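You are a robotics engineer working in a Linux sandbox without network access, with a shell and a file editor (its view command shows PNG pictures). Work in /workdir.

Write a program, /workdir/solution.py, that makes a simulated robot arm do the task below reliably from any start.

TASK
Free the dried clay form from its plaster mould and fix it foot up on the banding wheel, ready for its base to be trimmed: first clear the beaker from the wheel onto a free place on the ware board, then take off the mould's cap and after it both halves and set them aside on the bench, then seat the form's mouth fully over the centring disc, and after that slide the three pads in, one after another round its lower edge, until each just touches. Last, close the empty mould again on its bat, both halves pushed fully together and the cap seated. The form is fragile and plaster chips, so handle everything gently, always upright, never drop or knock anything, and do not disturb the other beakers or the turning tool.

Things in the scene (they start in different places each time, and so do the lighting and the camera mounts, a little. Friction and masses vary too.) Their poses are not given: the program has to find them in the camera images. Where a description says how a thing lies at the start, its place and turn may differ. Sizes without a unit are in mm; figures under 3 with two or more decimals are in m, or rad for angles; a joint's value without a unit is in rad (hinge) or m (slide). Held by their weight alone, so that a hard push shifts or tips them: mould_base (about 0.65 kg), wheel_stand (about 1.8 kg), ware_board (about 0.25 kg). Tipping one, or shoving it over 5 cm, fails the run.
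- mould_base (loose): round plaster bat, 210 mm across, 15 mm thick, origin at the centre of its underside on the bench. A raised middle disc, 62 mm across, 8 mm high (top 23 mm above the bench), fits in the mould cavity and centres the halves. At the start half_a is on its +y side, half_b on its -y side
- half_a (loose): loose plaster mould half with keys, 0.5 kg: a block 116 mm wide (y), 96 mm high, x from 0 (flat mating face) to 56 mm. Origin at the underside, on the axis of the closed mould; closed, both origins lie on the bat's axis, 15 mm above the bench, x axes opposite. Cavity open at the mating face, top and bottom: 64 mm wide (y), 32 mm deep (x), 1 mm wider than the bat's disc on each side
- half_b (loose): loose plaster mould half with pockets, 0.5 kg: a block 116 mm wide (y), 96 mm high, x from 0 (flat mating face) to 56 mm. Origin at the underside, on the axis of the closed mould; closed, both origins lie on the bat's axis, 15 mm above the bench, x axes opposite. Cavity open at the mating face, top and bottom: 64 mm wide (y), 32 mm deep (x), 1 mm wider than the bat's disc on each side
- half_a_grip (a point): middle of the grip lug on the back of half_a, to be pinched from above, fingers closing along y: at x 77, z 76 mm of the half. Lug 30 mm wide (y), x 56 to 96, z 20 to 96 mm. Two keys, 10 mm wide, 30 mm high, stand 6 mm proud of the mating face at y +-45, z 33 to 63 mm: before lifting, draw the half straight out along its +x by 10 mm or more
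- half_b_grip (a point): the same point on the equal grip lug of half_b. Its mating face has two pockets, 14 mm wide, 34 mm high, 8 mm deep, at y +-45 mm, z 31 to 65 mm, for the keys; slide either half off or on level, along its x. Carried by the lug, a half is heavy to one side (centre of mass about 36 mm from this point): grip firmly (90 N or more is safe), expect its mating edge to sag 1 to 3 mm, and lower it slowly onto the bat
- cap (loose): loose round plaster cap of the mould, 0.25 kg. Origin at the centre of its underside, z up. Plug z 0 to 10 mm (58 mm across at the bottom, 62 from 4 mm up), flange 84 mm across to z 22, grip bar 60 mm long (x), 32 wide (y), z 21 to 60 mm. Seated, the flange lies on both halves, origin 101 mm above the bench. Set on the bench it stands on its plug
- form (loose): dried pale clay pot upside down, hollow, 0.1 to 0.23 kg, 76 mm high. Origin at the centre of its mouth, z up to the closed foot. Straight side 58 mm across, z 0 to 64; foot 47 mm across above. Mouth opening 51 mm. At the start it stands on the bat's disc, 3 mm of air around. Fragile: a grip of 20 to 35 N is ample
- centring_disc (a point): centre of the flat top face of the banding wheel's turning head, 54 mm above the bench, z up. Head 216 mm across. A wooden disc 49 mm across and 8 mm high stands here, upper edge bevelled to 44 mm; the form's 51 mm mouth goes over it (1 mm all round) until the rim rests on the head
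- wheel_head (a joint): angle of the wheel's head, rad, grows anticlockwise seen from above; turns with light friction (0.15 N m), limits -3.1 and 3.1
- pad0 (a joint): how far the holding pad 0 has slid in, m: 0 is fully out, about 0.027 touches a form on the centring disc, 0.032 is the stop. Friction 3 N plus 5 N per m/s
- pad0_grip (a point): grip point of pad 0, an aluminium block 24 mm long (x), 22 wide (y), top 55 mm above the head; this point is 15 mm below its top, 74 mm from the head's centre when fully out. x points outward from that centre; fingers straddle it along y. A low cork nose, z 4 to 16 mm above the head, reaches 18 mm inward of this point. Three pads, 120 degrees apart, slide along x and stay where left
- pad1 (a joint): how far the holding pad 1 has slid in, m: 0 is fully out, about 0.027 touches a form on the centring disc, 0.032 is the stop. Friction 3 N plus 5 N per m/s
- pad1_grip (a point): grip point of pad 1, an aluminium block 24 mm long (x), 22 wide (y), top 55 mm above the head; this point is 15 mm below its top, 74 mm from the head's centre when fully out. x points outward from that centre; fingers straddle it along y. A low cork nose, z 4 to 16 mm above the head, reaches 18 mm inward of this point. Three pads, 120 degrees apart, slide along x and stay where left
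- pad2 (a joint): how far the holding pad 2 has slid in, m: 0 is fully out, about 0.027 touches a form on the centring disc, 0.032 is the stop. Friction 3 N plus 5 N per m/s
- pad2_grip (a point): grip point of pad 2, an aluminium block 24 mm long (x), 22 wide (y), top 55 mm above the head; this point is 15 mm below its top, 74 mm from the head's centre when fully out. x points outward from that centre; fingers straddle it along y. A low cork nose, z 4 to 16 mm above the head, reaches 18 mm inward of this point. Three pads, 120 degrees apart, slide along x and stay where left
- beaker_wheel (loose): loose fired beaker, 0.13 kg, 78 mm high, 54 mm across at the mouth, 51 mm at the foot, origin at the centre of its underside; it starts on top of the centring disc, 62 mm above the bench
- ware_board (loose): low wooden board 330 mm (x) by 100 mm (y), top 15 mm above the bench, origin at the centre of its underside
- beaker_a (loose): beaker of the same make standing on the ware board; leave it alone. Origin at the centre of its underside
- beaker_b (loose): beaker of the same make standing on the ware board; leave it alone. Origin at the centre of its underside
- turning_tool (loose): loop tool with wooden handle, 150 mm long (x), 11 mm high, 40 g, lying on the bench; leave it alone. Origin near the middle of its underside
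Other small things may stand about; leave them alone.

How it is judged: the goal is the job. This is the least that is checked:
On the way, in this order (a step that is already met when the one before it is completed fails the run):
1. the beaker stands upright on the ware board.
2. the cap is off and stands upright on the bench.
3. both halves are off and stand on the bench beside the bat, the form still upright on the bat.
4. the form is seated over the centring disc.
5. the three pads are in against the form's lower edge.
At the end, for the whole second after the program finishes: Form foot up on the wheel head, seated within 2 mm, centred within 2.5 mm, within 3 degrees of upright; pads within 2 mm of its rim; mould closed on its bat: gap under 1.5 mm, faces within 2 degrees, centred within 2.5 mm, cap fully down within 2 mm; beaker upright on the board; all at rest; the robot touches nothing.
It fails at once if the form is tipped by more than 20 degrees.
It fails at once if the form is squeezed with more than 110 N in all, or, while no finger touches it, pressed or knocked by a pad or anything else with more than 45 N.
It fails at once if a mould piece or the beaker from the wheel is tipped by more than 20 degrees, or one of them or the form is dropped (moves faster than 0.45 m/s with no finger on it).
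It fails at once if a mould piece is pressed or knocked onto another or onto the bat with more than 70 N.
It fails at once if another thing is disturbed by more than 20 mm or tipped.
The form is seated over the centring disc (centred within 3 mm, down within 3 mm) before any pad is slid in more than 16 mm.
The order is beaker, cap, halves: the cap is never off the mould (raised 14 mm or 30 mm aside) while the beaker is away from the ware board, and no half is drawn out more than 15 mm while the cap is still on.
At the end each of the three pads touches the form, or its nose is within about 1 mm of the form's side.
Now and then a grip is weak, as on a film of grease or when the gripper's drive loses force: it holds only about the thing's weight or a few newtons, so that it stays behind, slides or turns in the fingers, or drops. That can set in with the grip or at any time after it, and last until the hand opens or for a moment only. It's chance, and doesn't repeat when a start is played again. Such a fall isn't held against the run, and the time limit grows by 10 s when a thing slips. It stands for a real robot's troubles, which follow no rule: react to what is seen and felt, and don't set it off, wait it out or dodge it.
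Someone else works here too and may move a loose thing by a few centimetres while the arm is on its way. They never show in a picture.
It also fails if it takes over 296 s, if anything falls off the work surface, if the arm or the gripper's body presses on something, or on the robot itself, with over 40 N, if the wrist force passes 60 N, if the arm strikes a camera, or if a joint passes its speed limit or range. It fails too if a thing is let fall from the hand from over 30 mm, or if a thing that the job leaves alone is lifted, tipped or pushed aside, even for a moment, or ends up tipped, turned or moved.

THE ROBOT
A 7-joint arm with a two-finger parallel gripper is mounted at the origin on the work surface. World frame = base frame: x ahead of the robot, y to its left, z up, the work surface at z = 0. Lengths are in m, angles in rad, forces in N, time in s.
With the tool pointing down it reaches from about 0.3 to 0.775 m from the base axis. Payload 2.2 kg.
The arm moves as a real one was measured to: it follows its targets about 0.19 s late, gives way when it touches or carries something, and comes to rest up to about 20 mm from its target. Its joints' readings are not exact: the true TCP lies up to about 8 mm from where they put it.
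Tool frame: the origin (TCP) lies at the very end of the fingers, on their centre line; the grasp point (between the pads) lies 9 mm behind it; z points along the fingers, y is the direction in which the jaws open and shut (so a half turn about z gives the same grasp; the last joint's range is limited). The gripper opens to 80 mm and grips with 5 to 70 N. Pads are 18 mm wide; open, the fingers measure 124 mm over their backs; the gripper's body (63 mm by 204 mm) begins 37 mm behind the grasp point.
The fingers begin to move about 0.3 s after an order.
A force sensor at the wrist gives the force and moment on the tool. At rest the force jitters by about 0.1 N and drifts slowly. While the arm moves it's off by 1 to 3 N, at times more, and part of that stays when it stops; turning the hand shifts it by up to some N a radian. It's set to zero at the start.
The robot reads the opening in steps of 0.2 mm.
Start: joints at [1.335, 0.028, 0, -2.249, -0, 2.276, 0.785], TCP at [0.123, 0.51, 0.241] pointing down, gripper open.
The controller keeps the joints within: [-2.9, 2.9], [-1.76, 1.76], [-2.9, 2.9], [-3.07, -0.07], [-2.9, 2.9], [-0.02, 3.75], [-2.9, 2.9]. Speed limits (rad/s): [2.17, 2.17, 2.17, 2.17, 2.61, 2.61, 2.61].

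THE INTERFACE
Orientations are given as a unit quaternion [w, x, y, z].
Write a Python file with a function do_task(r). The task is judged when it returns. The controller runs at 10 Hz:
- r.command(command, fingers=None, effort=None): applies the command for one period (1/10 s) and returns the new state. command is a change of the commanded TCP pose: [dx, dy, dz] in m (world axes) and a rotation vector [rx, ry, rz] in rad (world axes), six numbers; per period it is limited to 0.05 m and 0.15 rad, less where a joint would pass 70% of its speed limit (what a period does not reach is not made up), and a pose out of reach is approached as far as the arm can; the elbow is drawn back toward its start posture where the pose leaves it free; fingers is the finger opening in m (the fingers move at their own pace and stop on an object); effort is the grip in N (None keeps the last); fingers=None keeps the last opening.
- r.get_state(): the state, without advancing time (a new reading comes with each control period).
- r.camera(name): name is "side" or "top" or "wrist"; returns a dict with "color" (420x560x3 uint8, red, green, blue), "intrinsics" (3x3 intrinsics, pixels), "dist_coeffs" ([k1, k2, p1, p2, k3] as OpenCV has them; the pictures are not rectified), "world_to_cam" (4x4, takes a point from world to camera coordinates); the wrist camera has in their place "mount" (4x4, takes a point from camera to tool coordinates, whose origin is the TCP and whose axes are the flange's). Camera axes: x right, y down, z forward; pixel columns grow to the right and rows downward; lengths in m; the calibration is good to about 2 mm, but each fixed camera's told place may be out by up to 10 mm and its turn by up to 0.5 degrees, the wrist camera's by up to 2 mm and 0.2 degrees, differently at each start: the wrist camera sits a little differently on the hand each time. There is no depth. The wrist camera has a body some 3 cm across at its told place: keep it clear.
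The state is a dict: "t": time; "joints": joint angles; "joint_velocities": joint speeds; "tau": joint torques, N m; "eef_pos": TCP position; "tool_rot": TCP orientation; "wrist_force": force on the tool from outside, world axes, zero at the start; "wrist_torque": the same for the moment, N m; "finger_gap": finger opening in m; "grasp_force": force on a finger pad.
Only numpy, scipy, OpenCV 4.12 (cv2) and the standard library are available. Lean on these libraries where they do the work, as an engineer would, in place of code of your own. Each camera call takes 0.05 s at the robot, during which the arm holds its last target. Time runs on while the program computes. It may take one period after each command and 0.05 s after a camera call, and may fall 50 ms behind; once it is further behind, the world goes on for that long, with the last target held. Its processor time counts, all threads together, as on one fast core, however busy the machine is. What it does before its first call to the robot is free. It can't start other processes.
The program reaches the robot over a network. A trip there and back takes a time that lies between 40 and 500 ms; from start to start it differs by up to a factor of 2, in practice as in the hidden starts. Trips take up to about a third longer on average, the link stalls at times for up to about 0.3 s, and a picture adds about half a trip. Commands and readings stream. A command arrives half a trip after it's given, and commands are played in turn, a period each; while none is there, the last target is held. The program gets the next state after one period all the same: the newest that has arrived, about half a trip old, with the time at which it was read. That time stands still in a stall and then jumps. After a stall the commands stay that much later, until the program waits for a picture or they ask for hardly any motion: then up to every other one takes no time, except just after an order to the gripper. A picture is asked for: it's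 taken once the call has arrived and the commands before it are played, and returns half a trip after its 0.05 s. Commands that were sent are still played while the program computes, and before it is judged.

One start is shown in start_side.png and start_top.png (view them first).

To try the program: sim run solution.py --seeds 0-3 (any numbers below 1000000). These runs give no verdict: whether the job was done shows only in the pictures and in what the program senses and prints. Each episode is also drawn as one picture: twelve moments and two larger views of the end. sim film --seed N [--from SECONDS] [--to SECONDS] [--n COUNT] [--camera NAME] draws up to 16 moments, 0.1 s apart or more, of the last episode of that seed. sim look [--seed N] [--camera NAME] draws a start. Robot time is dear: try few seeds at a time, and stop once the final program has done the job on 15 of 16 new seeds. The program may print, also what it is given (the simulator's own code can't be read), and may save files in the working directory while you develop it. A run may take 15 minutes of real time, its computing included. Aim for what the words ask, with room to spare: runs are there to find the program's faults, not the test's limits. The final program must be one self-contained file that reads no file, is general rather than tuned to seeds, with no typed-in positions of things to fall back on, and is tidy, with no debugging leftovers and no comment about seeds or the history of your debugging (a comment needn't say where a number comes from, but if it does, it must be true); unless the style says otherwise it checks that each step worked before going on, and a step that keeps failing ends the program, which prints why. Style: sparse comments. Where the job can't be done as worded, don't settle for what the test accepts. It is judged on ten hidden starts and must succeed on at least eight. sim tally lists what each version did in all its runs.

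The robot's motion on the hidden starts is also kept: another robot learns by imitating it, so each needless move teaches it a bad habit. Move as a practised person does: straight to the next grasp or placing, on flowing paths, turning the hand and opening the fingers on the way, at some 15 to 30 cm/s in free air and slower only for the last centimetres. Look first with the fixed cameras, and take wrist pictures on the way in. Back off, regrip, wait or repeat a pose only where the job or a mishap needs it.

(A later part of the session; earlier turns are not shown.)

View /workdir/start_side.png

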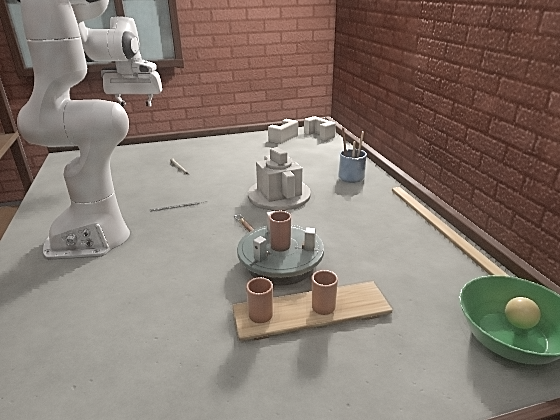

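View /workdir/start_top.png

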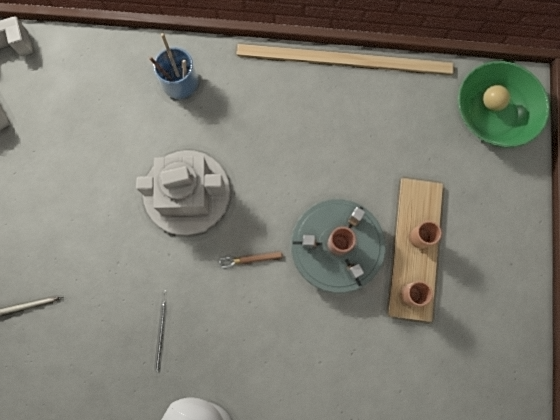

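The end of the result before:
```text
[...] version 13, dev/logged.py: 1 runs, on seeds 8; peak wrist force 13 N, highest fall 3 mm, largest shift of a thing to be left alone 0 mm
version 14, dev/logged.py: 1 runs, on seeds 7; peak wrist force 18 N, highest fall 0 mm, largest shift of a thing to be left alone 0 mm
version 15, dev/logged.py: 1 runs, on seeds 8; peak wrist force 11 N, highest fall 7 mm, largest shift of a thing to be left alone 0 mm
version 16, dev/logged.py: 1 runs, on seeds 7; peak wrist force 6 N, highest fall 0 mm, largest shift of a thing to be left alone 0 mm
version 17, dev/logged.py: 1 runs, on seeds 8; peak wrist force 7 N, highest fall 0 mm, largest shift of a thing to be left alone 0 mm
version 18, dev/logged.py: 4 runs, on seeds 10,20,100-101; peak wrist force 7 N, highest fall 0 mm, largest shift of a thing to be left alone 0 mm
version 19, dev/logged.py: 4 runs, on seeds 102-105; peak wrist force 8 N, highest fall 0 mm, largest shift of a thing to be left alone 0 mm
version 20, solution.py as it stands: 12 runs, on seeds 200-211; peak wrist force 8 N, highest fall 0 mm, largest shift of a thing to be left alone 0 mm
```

```bash
cd /workdir && sim film --seed 210 --from 79.5 --to 84 --n 16 --camera wrist; cat src/c_arm.py; cat dev/tail.py
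```

```text
picture: /workdir/pics/part_3_210.png


# ---------------------------------------------------------------- the arm

DT = 0.1
FLIP = np.diag([1.0, -1.0, -1.0, 1.0])  # tool frame <-> hand frame, whose z points up
START = np.array([1.335, 0.028, 0, -2.249, 0, 2.276, 0.785])
LINKS = [(0, 0.333, 0), (0, 0, -1), (0, 0.316, 1), (0.0825, 0, 1), (-0.0825, 0.384, -1), (0, 0, 1), (0.088, 0, 1)]
TOOL_LENGTH = 0.1122
HAND = pose(z=0.107 + TOOL_LENGTH, yaw=-np.pi / 4) @ FLIP
MASSES = np.array([4.97, 0.65, 3.23, 3.59, 1.23, 1.67, 1.8])
CENTRES = np.array([[4, 2, -48], [-3, -29, 3], [28, 39, -67], [-53, 104, 27], [-12, 41, -38], [60, -14, -11],
                    [0, 0, 105]]) * MM

# The arm's impedance, joint friction and unbalanced load.
JOINT_SPRING, JOINT_DAMPER = np.array([40, 30, 50, 25, 35, 25, 10.0]), np.array([4, 6, 5, 5, 3, 2, 1.0])
FLANGE_SPRING, FLANGE_DAMPER = np.repeat([400.0, 15.0], 3), np.repeat([37.0, 2.0], 3)
FRICTION = np.array([0.72, 1.24, 0.73, 0.93, 0.68, 0.82, 0.44])
BIAS = np.array([-0.15, 0.0, -0.07, -0.5, 0.05, -0.15, 0.0])
OWN_WEIGHT = 3.2
ELBOW_RETURN = 0.08


def kinematics(q):
    """Hand pose, its Jacobian and the mass matrix."""
    T, frames = np.eye(4), []
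    for (a, d, quarter), angle in zip(LINKS, q):
        c, s = 1 - abs(quarter), quarter
        T = T @ np.array([[1, 0, 0, a], [0, c, -s, 0], [0, s, c, 0], [0, 0, 0, 1]]) @ pose(z=d, yaw=angle)
        frames.append(T)
    frames, hand = np.array(frames), T @ HAND
    axes, origins = frames[:, :3, 2], frames[:, :3, 3]
    centres = origins + np.einsum("kij,kj->ki", frames[:, :3, :3], CENTRES)
    sweep = np.cross(axes, centres[:, None] - origins) * np.tri(7)[..., None]
    mass = np.einsum("k,kia,kja->ij", MASSES, sweep, sweep) + 0.1 * np.eye(7)
    return hand, np.hstack([np.cross(axes, hand[:3, 3] - origins), axes]).T, mass


def swing(T):
    return pose(yaw=np.arctan2(T[1, 3], T[0, 3]))[:3, :3]


def as_pose(point):
    """Pose of a path point: x, y, z, tilt about x and y, yaw."""
    return moved(pose(*point[:3], point[5]), [0, 0, 0, point[3], point[4], 0])


def as_point(T, near_yaw):
    yaw = near_yaw + wrap(yaw_of(T) - near_yaw)
    return np.r_[T[:3, 3], twist_to(T, pose(yaw=yaw))[3:5], yaw]


METRIC = np.array([1, 1, 1, 0.24, 0.24, 0.24])  # weighs turns against distances
FREE, HELD = np.zeros((0, 6)), np.eye(6)  # directions in which contact, not the trim, places the hand


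def timed_path(start, legs, acceleration=0.6):
    """Path points, one a period, through legs of (end point, speed, rounding of the corner there)."""
    corners, asked, legs = [start], legs, []
    for leg in asked:
        if np.linalg.norm((leg[0] - corners[-1]) * METRIC) > 1e-4:
            corners.append(leg[0])
            legs.append(leg)
    if not legs:
        return start[None]
    lengths = np.linalg.norm(np.diff(corners, axis=0) * METRIC, axis=1)
    points, limits = [start[None]], [[0.0]]
    for k, (end, speed, rounding) in enumerate(legs):
        last = k == len(legs) - 1
        cut = 0.0 if last else min(max(rounding, MM), 0.49 * lengths[k], 0.49 * lengths[k + 1])
        entry = end + (corners[k] - end) * cut / lengths[k]
        points.append(np.linspace(points[-1][-1], entry, int(lengths[k] / MM) + 3)[1:])
        limits.append(np.full(len(points[-1]), speed))
        if not last:
            leave = end + (corners[k + 2] - end) * cut / lengths[k + 1]
            u = np.linspace(0, 1, int(cut / MM) + 4)[1:, None]
            bend = np.linalg.norm((entry + leave - 2 * end) * METRIC) / cut
            points.append((1 - u) ** 2 * entry + 2 * u * (1 - u) * end + u ** 2 * leave)
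            limits.append(np.minimum(np.interp(u[:, 0], (0, 1), (speed, legs[k + 1][1])),
                                     np.sqrt(1.3 * acceleration * cut / (bend + 1e-6))))
    points, squared = np.vstack(points), np.concatenate(limits) ** 2
    steps = np.linalg.norm(np.diff(points, axis=0) * METRIC, axis=1)
    way = np.r_[0, np.cumsum(steps)]
    squared[-1], gain = 0.0, 2 * acceleration * way
    squared = np.minimum(np.minimum.accumulate(squared - gain) + gain,
                         np.minimum.accumulate((squared + gain)[::-1])[::-1] - gain)
    speeds = np.sqrt(np.maximum(squared, 0))
    times = np.r_[0, np.cumsum(2 * steps / (speeds[1:] + speeds[:-1]))]
    count = int(np.ceil(times[-1] / DT))
    progress = np.interp(np.arange(-1, count + 3) * times[-1] / count, times, way)
    progress = convolve1d(progress, np.array([1, 2, 3, 2, 1]) / 9, mode="nearest")
    return np.column_stack([np.interp(progress, way, column) for column in points.T])


class Arm:
    """Leads the hand along paths, cancelling lag, load and joint friction with a model of the arm."""

    def __init__(self, robot):
        self.robot, self.state = robot, robot.get_state()
        self.q, self.q_target = np.array(self.state["joints"]), START.copy()
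        self.target = kinematics(START)[0]
        self.misread = np.zeros(3)  # turn from the read to the true hand, in axes that swing with the arm
        self.point = as_point(self.pose, START[0])
        self.drag, self.trim, self.wrench = np.zeros(7), np.zeros(6), np.zeros(6)
        self.weight, self.lever, self.pushing = 0.0, np.zeros(3), np.zeros(3)
        self.blocked = FREE
        self.history = deque([(self.point, self.trim)] * 8, maxlen=8)
        self.felt = deque([np.r_[self.force, self.torque]] * 12, maxlen=12)
        self.fingers, self.effort = None, None

    @property
    def pose(self):
        T = pose(*self.state["eef_pos"])
        T[:3, :3] = Rotation.from_quat(self.state["tool_rot"], scalar_first=True).as_matrix()
        return self.corrected(T @ FLIP)

    @property
    def force(self):
        return np.array(self.state["wrist_force"])

    @property
    def torque(self):
        return np.array(self.state["wrist_torque"])

    @property
    def gap(self):
        return self.state["finger_gap"]

    def corrected(self, T, sign=1):
        return moved(T, np.r_[0, 0, 0, sign * swing(T) @ self.misread])

    def recalibrate(self, turn):
        """Accept that the hand is turned by this much (world axes) from where it was thought to be."""
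        self.misread = self.misread + turn @ swing(self.pose)
        self.point = self.point + np.r_[0, 0, 0, turn]
        self.history.extend([(self.point, self.trim)] * 8)

    def photograph(self):
        """A wrist picture and the hand's pose when it was taken, a little before the next reading."""
        shot, self.state = self.robot.camera("wrist"), self.robot.get_state()
        velocity = kinematics(self.state["joints"])[1] @ self.state["joint_velocities"]
        return shot, moved(self.pose, -0.08 * velocity)

    def usual(self):
        """Force and torque as they were a moment ago."""
        return np.median(list(self.felt)[:-3], axis=0)

    def step(self, point, ahead):
        aim = self.corrected(as_pose(point + self.trim), -1)
        hand, J, mass = kinematics(self.q)
        inverse, null = np.linalg.pinv(J), np.linalg.svd(J)[2][6]
        flange = J.copy()
        flange[:3] += np.cross(J[3:].T, hand[:3, 2] * TOOL_LENGTH).T
        yielding = np.linalg.inv(np.diag(JOINT_SPRING) + flange.T * FLANGE_SPRING @ flange)
        damper = np.diag(JOINT_DAMPER) + flange.T * FLANGE_DAMPER @ flange
        carried = self.weight * UP
        self.wrench += 0.5 * (np.r_[carried + self.pushing, np.cross(hand[:3, :3] @ self.lever, carried)] - self.wrench)
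        now = inverse @ twist_to(aim, hand) / DT
        change = inverse @ (ahead - 2 * point + self.point) / DT
        load = BIAS + J[2] * OWN_WEIGHT + J.T @ self.wrench + mass @ change / DT

        def respond(elbow_speed):
            speed = now + change / 2 + elbow_speed * null
            drag = np.clip(self.drag + speed * DT / 4e-4, -1, 1)
            return yielding @ (load + damper @ speed + FRICTION * drag), drag

        # The elbow cannot be commanded: it goes as fast as the robot's own pull on it allows.
        self.q_target -= ELBOW_RETURN * self.q_target[2] * null[2] * null
        sent, J_sent, _ = kinematics(self.q_target)
        solve = np.linalg.pinv(J_sent)
        pull = null @ (self.q_target + solve @ J @ now * DT - self.q)
        elbow_speed = brentq(lambda s: null @ respond(s)[0] + s * DT - pull, -20, 20, xtol=1e-5)
        lead, self.drag = respond(elbow_speed)
        self.q = self.q + (now + elbow_speed * null) * DT
        self.q += inverse @ twist_to(aim, kinematics(self.q)[0])
        command = twist_to(kinematics(self.q + lead)[0], self.target)
        command /= max(1.0, np.linalg.norm(command[:3]) / 0.049, np.linalg.norm(command[3:]) / 0.149)
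        self.target, self.point = moved(self.target, command), point
        self.q_target += solve @ twist_to(self.target, sent)
        self.q_target += solve @ twist_to(self.target, kinematics(self.q_target)[0])
        self.history.append((point, self.trim))
        before, self.state = self.state["t"], self.robot.command(command, fingers=self.fingers, effort=self.effort)
        if self.state["t"] > before + DT / 3:
            self.felt.append(np.r_[self.force, self.torque])
            self.retrim()

    def retrim(self):
        """Learn from how far the hand is off the recent path; lag along the path does not count."""
        points = np.array([point for point, _ in self.history])[1:-2]
        offsets, legs = as_point(self.pose, self.point[5]) - points[:-1], np.diff(points, axis=0)
        shares = (offsets * legs) @ METRIC ** 2 / (legs ** 2 @ METRIC ** 2 + 1e-9)
        errors = offsets - np.clip(shares, 0, 1)[:, None] * legs
        error = errors[np.argmin(errors ** 2 @ METRIC ** 2)]
        speed = np.linalg.norm(legs[-1] * METRIC) / DT
        change = (self.history[-4][1] - self.trim - error) * 0.35 / (1 + (speed / 0.07) ** 4)
        change -= self.blocked.T @ (self.blocked @ change)
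        self.trim = np.clip(self.trim + change, -0.008 / METRIC, 0.008 / METRIC)

    def follow(self, legs, stop, near_end=None):
        """Run through the legs; True if `stop` ended the move. `near_end` is called just before the end."""
        path = timed_path(self.point, legs)
        for k, point in enumerate(path):
            if near_end and k == max(len(path) - 5, 0):
                near_end()
            self.step(point, path[min(k + 1, len(path) - 1)])
            try:
                if stop():
                    return True
            except Mishap:
                self.blocked = HELD
                braking = np.column_stack([np.interp(k + np.array([0.7, 1.1, 1.25, 1.25]), range(len(path)), column)
                                           for column in path.T])
                for point, ahead in zip(braking, braking[1:]):
                    self.step(point, ahead)
                raise
        return False

    def hold(self, periods=1):
        for _ in range(periods):
            self.step(self.point, self.point)

    def rest_here(self, weight=0.0):
        """Stop pressing on whatever the hand has met and take its present pose as the path's."""
        self.point = as_point(self.pose, self.point[5])
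        for _ in range(2):
            hand, J, _ = kinematics(self.q)
            self.q = self.q + np.linalg.pinv(J) @ twist_to(self.corrected(as_pose(self.point + self.trim), -1), hand)
        self.drag, self.weight, self.pushing = np.zeros(7), weight, np.zeros(3)
        self.history.extend([(self.point, self.trim)] * 8)


import pickle, hashlib, time, traceback, sys as _sys
_L = dict(ticks=[], views=[], events=[])
_J = []
def _pp(T):
    p = as_point(T, 0)
    return "[%.1f %.1f %.1f | %.2f %.2f %.1f]" % (*p[:3] * 1e3, *p[3:] / DEG)
def _ev(s): _L['events'].append((_J[0].arm.state['t'] if _J else 0, s))
_step = Arm.step
def _s(self, p, a):
    _step(self, p, a)
    _L['ticks'].append((p, self.trim, self.state, self.weight, self.fingers, self.drag, _J[0].held.name if _J[0].held else '', self.pose))
Arm.step = _s
_vi = View.__init__
def _v(self, shot, camera, blockers):
    _vi(self, shot, camera, blockers)
    j = _J[0]
    if shot['color'][..., 0].tobytes() == shot['color'][..., 2].tobytes(): self.rec = _L['views'][-1]; return
    self.rec = dict(shot=shot, camera=camera, t=j.arm.state['t'], state=j.arm.state, before=[t.pose for t in j.scene.things], names=[t.name for t in j.scene.things], held=j.held.name if j.held else None, fits=[], depth=0)
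    _L['views'].append(self.rec); _ev('VIEW %d v=%s' % (len(_L['views']) - 1, np.round(kinematics(j.arm.state['joints'])[1] @ j.arm.state['joint_velocities'] * 1e3)))
View.__init__ = _v
def _wrapfit(name):
    f = getattr(View, name)
    def g(self, arg, *a, **k):
        things = arg if isinstance(arg, list) else [arg]
        self.rec['depth'] += 1; b = things[0].pose
        s = f(self, arg, *a, **k)
        self.rec['depth'] -= 1
        if not self.rec['depth'] and things[0].name != 'fingertips':
            self.rec['fits'].append(([t.name for t in things], [t.pose for t in things], s))
            if not things[0].name.startswith('pad'):
                d = twist_to(things[0].pose, b)
                _ev('  %s %s %.2f %s d=[%.1f %.1f %.1f | %.2f %.2f %.1f]' % (name, '+'.join(t.name[:6] for t in things), s, _pp(things[0].pose), *d[:3] * 1e3, *d[3:] / DEG))
        return s
    setattr(View, name, g)
_rc = Arm.recalibrate
def _r(self, t): _rc(self, t); _ev('  misread %s' % np.round(self.misread / DEG, 2))
Arm.recalibrate = _r
_wrapfit('fit'); _wrapfit('fit_from'); _wrapfit('find')
def _wrapjob(name):
    f = getattr(Job, name)
    def g(self, *a, **k):
        r = f(self, *a, **k)
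        _ev('%s -> %s' % (name, _pp(self.in_hand) + ' gap %.1f' % (self.arm.gap * 1e3) if name in ('pick', 'measure_in_hand') else r if not isinstance(r, float) else '%.1f mm' % (r * 1e3)))
        return r
    setattr(Job, name, g)
for _n in ('pick', 'measure_in_hand', 'touch_down'): _wrapjob(_n)
_mc = Job.mould_is_closed
def _m(j):
    sc = j.scene; a, b = (h.pose for h in sc.halves); ab = relative(b, a)
    _ev('CLOSED? gap %.1f lat %.1f ang %.1f a %s b %s' % (-ab[0, 3] * 1e3, ab[1, 3] * 1e3, wrap(yaw_of(ab) - np.pi) / DEG, np.round(j.place_on(sc.halves[0], sc.bat) * 1e3, 1), np.round(j.place_on(sc.halves[1], sc.bat) * 1e3, 1)))
    return _mc(j)
Job.mould_is_closed = _m
def _chk(name, thing, base):
    f = getattr(Job, name)
    def g(j, *a):
        t = a[0] if a else getattr(j.scene, thing)
        _ev('CHECK %s %s %s tilt %.1f' % (name, t.name, np.round(j.place_on(t, getattr(j.scene, base)) * 1e3, 1), tilt_of(t.pose) / DEG)); return f(j, *a)
    setattr(Job, name, g)
_chk('beaker_is_on_board', 'beaker', 'board'); _chk('is_aside', '', 'bat'); _chk('form_is_seated', 'form', 'wheel'); _chk('cap_is_seated', 'cap', 'bat')
_sp = Job.slide_pad
def _p(j, k):
    s0 = j.slide_of(k)
    try: _sp(j, k)
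    finally:
        r = relative(j.arm.pose, levelled(j.scene.wheel.pose) @ pose(yaw=k * THIRD))[:3, 3] * 1e3
        _ev('CHECK pad %d from %.1f: short %.1f lat %.1f z %.1f' % (k, s0 * 1e3, r[0] - 67.8, r[1], r[2] - 96))
Job.slide_pad = _p
_ji = Job.__init__
def _j(self, r): _ji(self, r); _J.append(self)
Job.__init__ = _j
_print = print
def print(*a): _print('%.1f' % _J[0].arm.state['t'], *a); _ev('PRINT ' + ' '.join(map(str, a)))
def _audit(j, sc):
    yaw = yaw_of(sc.halves[0].pose)
    a, b = (h.pose for h in sc.halves); ab = relative(b, a)
    _print('FINAL gap %.1f lat %.1f ang %.1f off a %.1f b %.1f cap dz %.1f' % (-ab[0, 3] * 1e3, ab[1, 3] * 1e3, wrap(yaw_of(ab) - np.pi) / DEG, apart(a, sc.bat.pose) * 1e3, apart(b, sc.bat.pose) * 1e3, relative(sc.cap.pose, a)[2, 3] * 1e3 - 86))
    j.travel(j.hand_point(pose(*apply(sc.wheel.pose, .18 * UP), yaw) @ pose(-.05))); j.arm.hold(3)
    v = j.see(); j.locate_wheel(v, .01); v.fit([sc.form], spread(2, 3, 1, 0))
    f = relative(sc.form.pose, sc.wheel.pose)
    _print('AUDIT form off %.1f dz %.1f tilt %.1f pad gaps' % (np.hypot(*f[:2, 3]) * 1e3, f[2, 3] * 1e3 - 54, tilt_of(f) / DEG), [round(float(27 - relative(sc.form.pose, p.pose)[0, 3] * 1e3), 1) for p in sc.pads])
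_do = do_task
def do_task(r):
    try:
        _do(r)
        j = _J[0]; sc = j.scene; _print('job time %.1f' % j.arm.state['t'])
        if not j.held and apart(sc.cap.pose, sc.bat.pose) < .01: _audit(j, sc)
    except Exception: _print(traceback.format_exc())
    finally:
        h = hashlib.md5(np.asarray(_L['views'][0]['shot']['world_to_cam']).tobytes()).hexdigest()[:6]
        _print('ID', h)
        pickle.dump(_L, open('/workdir/data/run_%s.pkl' % h, 'wb'))
```

View /workdir/pics/part_3_210.png

```bash
cd /workdir && cat dev/show.py dev/replay.py /tmp/t13.py; for s in 100 101 102 103 104 105 10 20; do echo == $s; python3 dev/show.py $s ev | grep -E "CLOSED"; done
```

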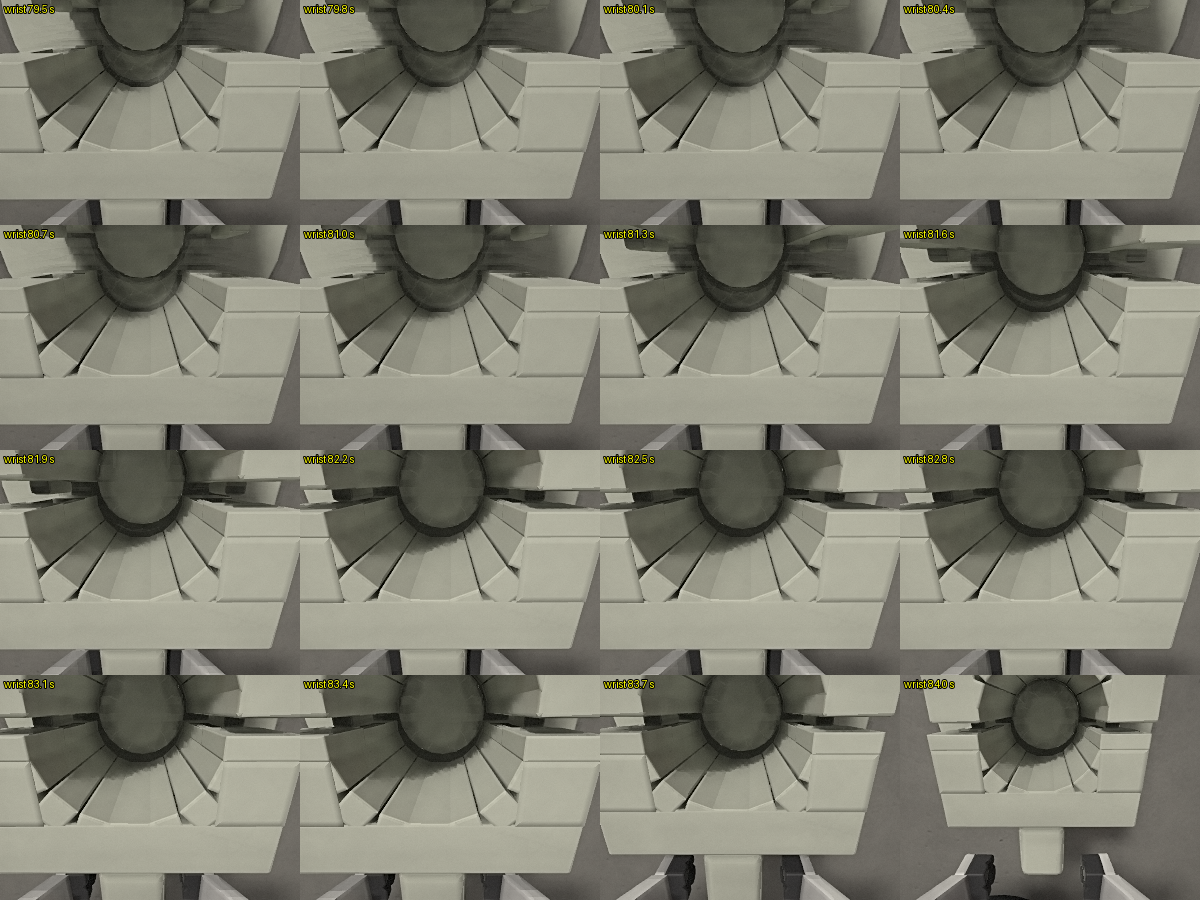

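```text
import sys,pickle; sys.path[:0]=['/workdir/dev','/workdir']
from solution import *
from draw import *
from plot import plot
np.set_printoptions(precision=2,suppress=True,linewidth=170)
def load(s): return pickle.load(open(f'/workdir/data/run{s}.pkl','rb'))
def hand(s):
    T=pose(*s['eef_pos']);T[:3,:3]=Rotation.from_quat(s['tool_rot'],scalar_first=True).as_matrix();return T@FLIP
def rebuild(rec,after=True):
    S=Scene();by={}
    for t in S.things: by.setdefault(t.name,[]).append(t)
    cnt={}
    for n,T in zip(rec['names'],rec['before']): by[n][cnt.get(n,0)].pose=T;cnt[n]=cnt.get(n,0)+1
    f=make_fingers(rec['state']['finger_gap']);f.pose=rec['camera']@np.linalg.inv(rec['shot']['mount']) if 'mount' in rec['shot'] else pose(9)
    shown=set()
    for names,Ts,s in rec['fits']:
        for n,T in zip(names,Ts):
            if n in by:
                t=min(by[n],key=lambda t:apart(t.pose,T)); shown.add(t)
                if after: t.pose=T
    return S,View(rec['shot'],rec['camera'],[f,*S.things]),list(shown)
if __name__=='__main__':
    L=load(sys.argv[1]);mode=sys.argv[2];a=sys.argv[3:]
    if mode=='ev':
        for t,s in L['events']:
            if not a or float(a[0])<=t<=float(a[1]): print('%.1f'%t,s)
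    if mode=='v':
        ids=[int(x) for x in a] or list(range(2,len(L['views'])));z=3 if len(ids)==1 else 1.6 if len(ids)<=4 else 1
        ims=[]
        for i in ids:
            S,v,sh=rebuild(L['views'][i]);im=draw(v,sh or S.things,z);cv2.putText(im,str(i),(5,20),0,.7,(0,255,255),2);ims.append(im)
        sheet(ims,1 if len(ids)==1 else 2 if len(ids)<=4 else 3,'/tmp/m.png')
    if mode=='p':
        K=[k for k in L['ticks'] if not a or float(a[0])<=k[2]['t']<=float(a[1])]
        t=np.array([k[2]['t'] for k in K]);p=np.array([k[0] for k in K]);m=np.array([as_point(k[7],k[0][5]) for k in K]);g=lambda n:np.array([k[2][n] for k in K])
        pd=np.array([np.interp(np.arange(len(p))-2.5,np.arange(len(p)),c) for c in p.T]).T
        sp=np.linalg.norm(np.diff(m[:,:3],axis=0,prepend=m[:1,:3]),axis=1)/np.maximum(np.diff(t,prepend=0),.05)
        plot(t,[('z,speed',np.c_[m[:,2],sp]),('err',np.clip((m-pd)[:,:3]*1e3,-5,5)),('rot',np.clip((m-pd)[:,3:]/DEG,-1,1)),('trim',np.array([k[1] for k in K])*METRIC*1e3),('F',g('wrist_force')),('T',g('wrist_torque')),('gap,gf',np.c_[g('finger_gap')*1e3,g('grasp_force')])],'/tmp/p.png',W=1900)
from show import *
import kin
def analyse(seed,t0=0,t1=999,fn='/tmp/p.png'):
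    L=load(seed);K=L['ticks']
    t=np.array([k[2]['t'] for k in K]);q=np.array([k[2]['joints'] for k in K]);v=np.array([k[2]['joint_velocities'] for k in K])
    u=np.array([k[2]['tau']-kin.grav(k[2]['joints']) for k in K])
    qd=np.array([q[i]+np.linalg.solve(G[0],u[i]+G[1]@v[i]) for i in range(len(t)) for G in [kin.gains(*kin.fk(q[i]))]])
    return L,K,t,q,v,u,qd
if __name__=='__main__':
    L,K,t,q,v,u,qd=analyse(sys.argv[1])
    class R:
        def get_state(s): return dict(K[0][2],joints=q[0])
        def command(s,*a,**k): return K[0][2]
    arm=Arm(R());Q=[];QT=[];DR=[]
    for i,k in enumerate(K[:45]):
        arm.trim=k[1];arm.step(k[0],K[min(i+1,len(K)-1)][0]);Q.append(arm.q);QT.append(arm.q_target);DR.append(arm.drag)
    n=37;I=np.arange(n)-2.42;f=lambda A:np.array([np.interp(I,np.arange(len(A)),a) for a in np.array(A).T]).T
    xd=np.array([kinematics(a)[0][:3,3] for a in qd[:n]]);xm=np.array([kinematics(a)[0][:3,3] for a in f(QT)])
    x=np.array([kinematics(a)[0][:3,3] for a in q[:n]]);xr=np.array([kinematics(a)[0][:3,3] for a in f(Q)])
    plot(t[:n],[('qd err',qd[:n]-f(QT)),('xd err',(xd-xm)*1e3),('x err',(x-xr-(xd-xm))*1e3),('v',v[:n]),('vmodel',f(np.gradient(Q,axis=0)*10))],'/tmp/p.png',H=280)
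    for r in L['views'][2:]: print(r['t'],(kinematics(r['state']['joints'])[1]@r['state']['joint_velocities'])*1e3)
import sys; sys.path.insert(0,'/workdir/dev')
from show import *
s,a,b=int(sys.argv[1]),float(sys.argv[2]),float(sys.argv[3])
for k in load(s)['ticks']:
    if a<k[2]['t']<b: print('%.2f z %.1f tgt %.1f xy %s'%(k[2]['t'],k[7][2,3]*1e3,k[0][2]*1e3,(k[7][:2,3]*1e3).round()),np.round(k[2]['wrist_force'],1),np.round(k[2]['wrist_torque'],2),'gf %.0f'%k[2]['grasp_force'])
== 100
75.9 CLOSED? gap 127.2 lat 19.5 ang 1.1 a [-2.2 -0.7 15.1] b [-129.1   20.7   -0.4]
81.3 CLOSED? gap 32.3 lat -0.3 ang 0.1 a [-2.2 -0.7 15.1] b [1000. 1000. 1000.]
87.9 CLOSED? gap 0.0 lat 0.4 ang -0.4 a [ 1.4  0.1 15.1] b [ 1.4  0.5 15.2]
87.9 CLOSED? gap 0.0 lat 0.4 ang -0.4 a [ 1.4  0.1 15.1] b [ 1.4  0.5 15.2]
97.3 CLOSED? gap 0.2 lat 0.7 ang 0.2 a [ 1.5 -0.2 15. ] b [ 1.3  0.5 15. ]
99.0 CLOSED? gap 0.0 lat 1.4 ang 0.4 a [ 2.3 -0.2 14.9] b [ 2.3  1.2 15. ]
== 101
84.2 CLOSED? gap 0.4 lat 0.4 ang -0.2 a [ 0.7 -0.3 16.1] b [ 0.3  0.  15.4]
84.2 CLOSED? gap 0.4 lat 0.4 ang -0.2 a [ 0.7 -0.3 16.1] b [ 0.3  0.  15.4]
93.6 CLOSED? gap 0.3 lat -0.7 ang -0.6 a [ 0.6 -0.3 15.1] b [ 0.3 -1.  15. ]
95.4 CLOSED? gap 0.9 lat 0.0 ang -0.3 a [ 1.3 -0.3 14.9] b [ 0.4 -0.3 15.1]
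== 102
93.2 CLOSED? gap -0.0 lat -0.0 ang 0.6 a [ 0.4 -0.  14.7] b [ 0.4 -0.1 15.6]
93.2 CLOSED? gap -0.0 lat -0.0 ang 0.6 a [ 0.4 -0.  14.7] b [ 0.4 -0.1 15.6]
103.0 CLOSED? gap 0.2 lat 1.4 ang 0.7 a [ 0.5 -0.9 15. ] b [ 0.3  0.5 15. ]
104.8 CLOSED? gap 0.5 lat 0.9 ang 0.4 a [ 0.8 -0.8 15. ] b [ 0.3  0.1 15.1]
== 103
89.4 CLOSED? gap -0.0 lat -0.2 ang -0.2 a [ 0.6  0.5 15. ] b [ 0.6  0.3 15.3]
89.4 CLOSED? gap -0.0 lat -0.2 ang -0.2 a [ 0.6  0.5 15. ] b [ 0.6  0.3 15.3]
99.0 CLOSED? gap -0.3 lat 0.9 ang -0.0 a [ 0.8 -0.3 15.1] b [ 1.1  0.7 15. ]
100.9 CLOSED? gap -0.1 lat -0.0 ang -0.2 a [ 1.3  0.  15. ] b [ 1.4 -0.  15. ]
== 104
79.5 CLOSED? gap -0.0 lat -0.4 ang 0.8 a [ 0.4  0.4 14.9] b [ 0.4  0.  15.4]
79.5 CLOSED? gap -0.0 lat -0.4 ang 0.8 a [ 0.4  0.4 14.9] b [ 0.4  0.  15.4]
88.7 CLOSED? gap -0.7 lat 0.8 ang -0.8 a [ 0.7 -0.5 15.2] b [ 1.4  0.3 16.9]
90.4 CLOSED? gap -0.1 lat 0.3 ang -1.5 a [ 0.9 -0.6 15. ] b [ 1.  -0.3 15.1]
== 105
86.2 CLOSED? gap -0.0 lat -0.1 ang -0.1 a [ 0.7  0.1 15. ] b [ 0.7  0.  15.1]
86.2 CLOSED? gap -0.0 lat -0.1 ang -0.1 a [ 0.7  0.1 15. ] b [ 0.7  0.  15.1]
95.4 CLOSED? gap -0.0 lat 1.0 ang 0.2 a [ 1.  -0.5 15. ] b [ 1.   0.5 15. ]
97.2 CLOSED? gap -0.0 lat 0.4 ang -0.1 a [ 0.5 -0.4 15. ] b [ 0.5  0.  15.1]
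== 10
87.7 CLOSED? gap -0.0 lat -0.2 ang 0.7 a [ 0.2  0.4 14.8] b [ 0.2  0.2 15.2]
87.7 CLOSED? gap -0.0 lat -0.2 ang 0.7 a [ 0.2  0.4 14.8] b [ 0.2  0.2 15.2]
97.2 CLOSED? gap -0.4 lat 1.4 ang 0.1 a [ 0.5 -0.7 15.1] b [ 0.9  0.7 15. ]
99.2 CLOSED? gap 0.4 lat 0.5 ang -0.9 a [ 1.1 -0.2 14.9] b [ 0.8  0.2 15.1]
== 20
103.8 CLOSED? gap 0.2 lat 0.6 ang -0.0 a [ 0.8 -0.2 15.7] b [ 0.6  0.4 15.3]
103.8 CLOSED? gap 0.2 lat 0.6 ang -0.0 a [ 0.8 -0.2 15.7] b [ 0.6  0.4 15.3]
113.8 CLOSED? gap 0.1 lat 0.3 ang 0.1 a [ 0.8  0.1 15.1] b [ 0.7  0.3 15.3]
115.6 CLOSED? gap 0.3 lat -0.0 ang 0.3 a [ 1.3  0.1 14.9] b [ 1.   0.1 15. ]
```

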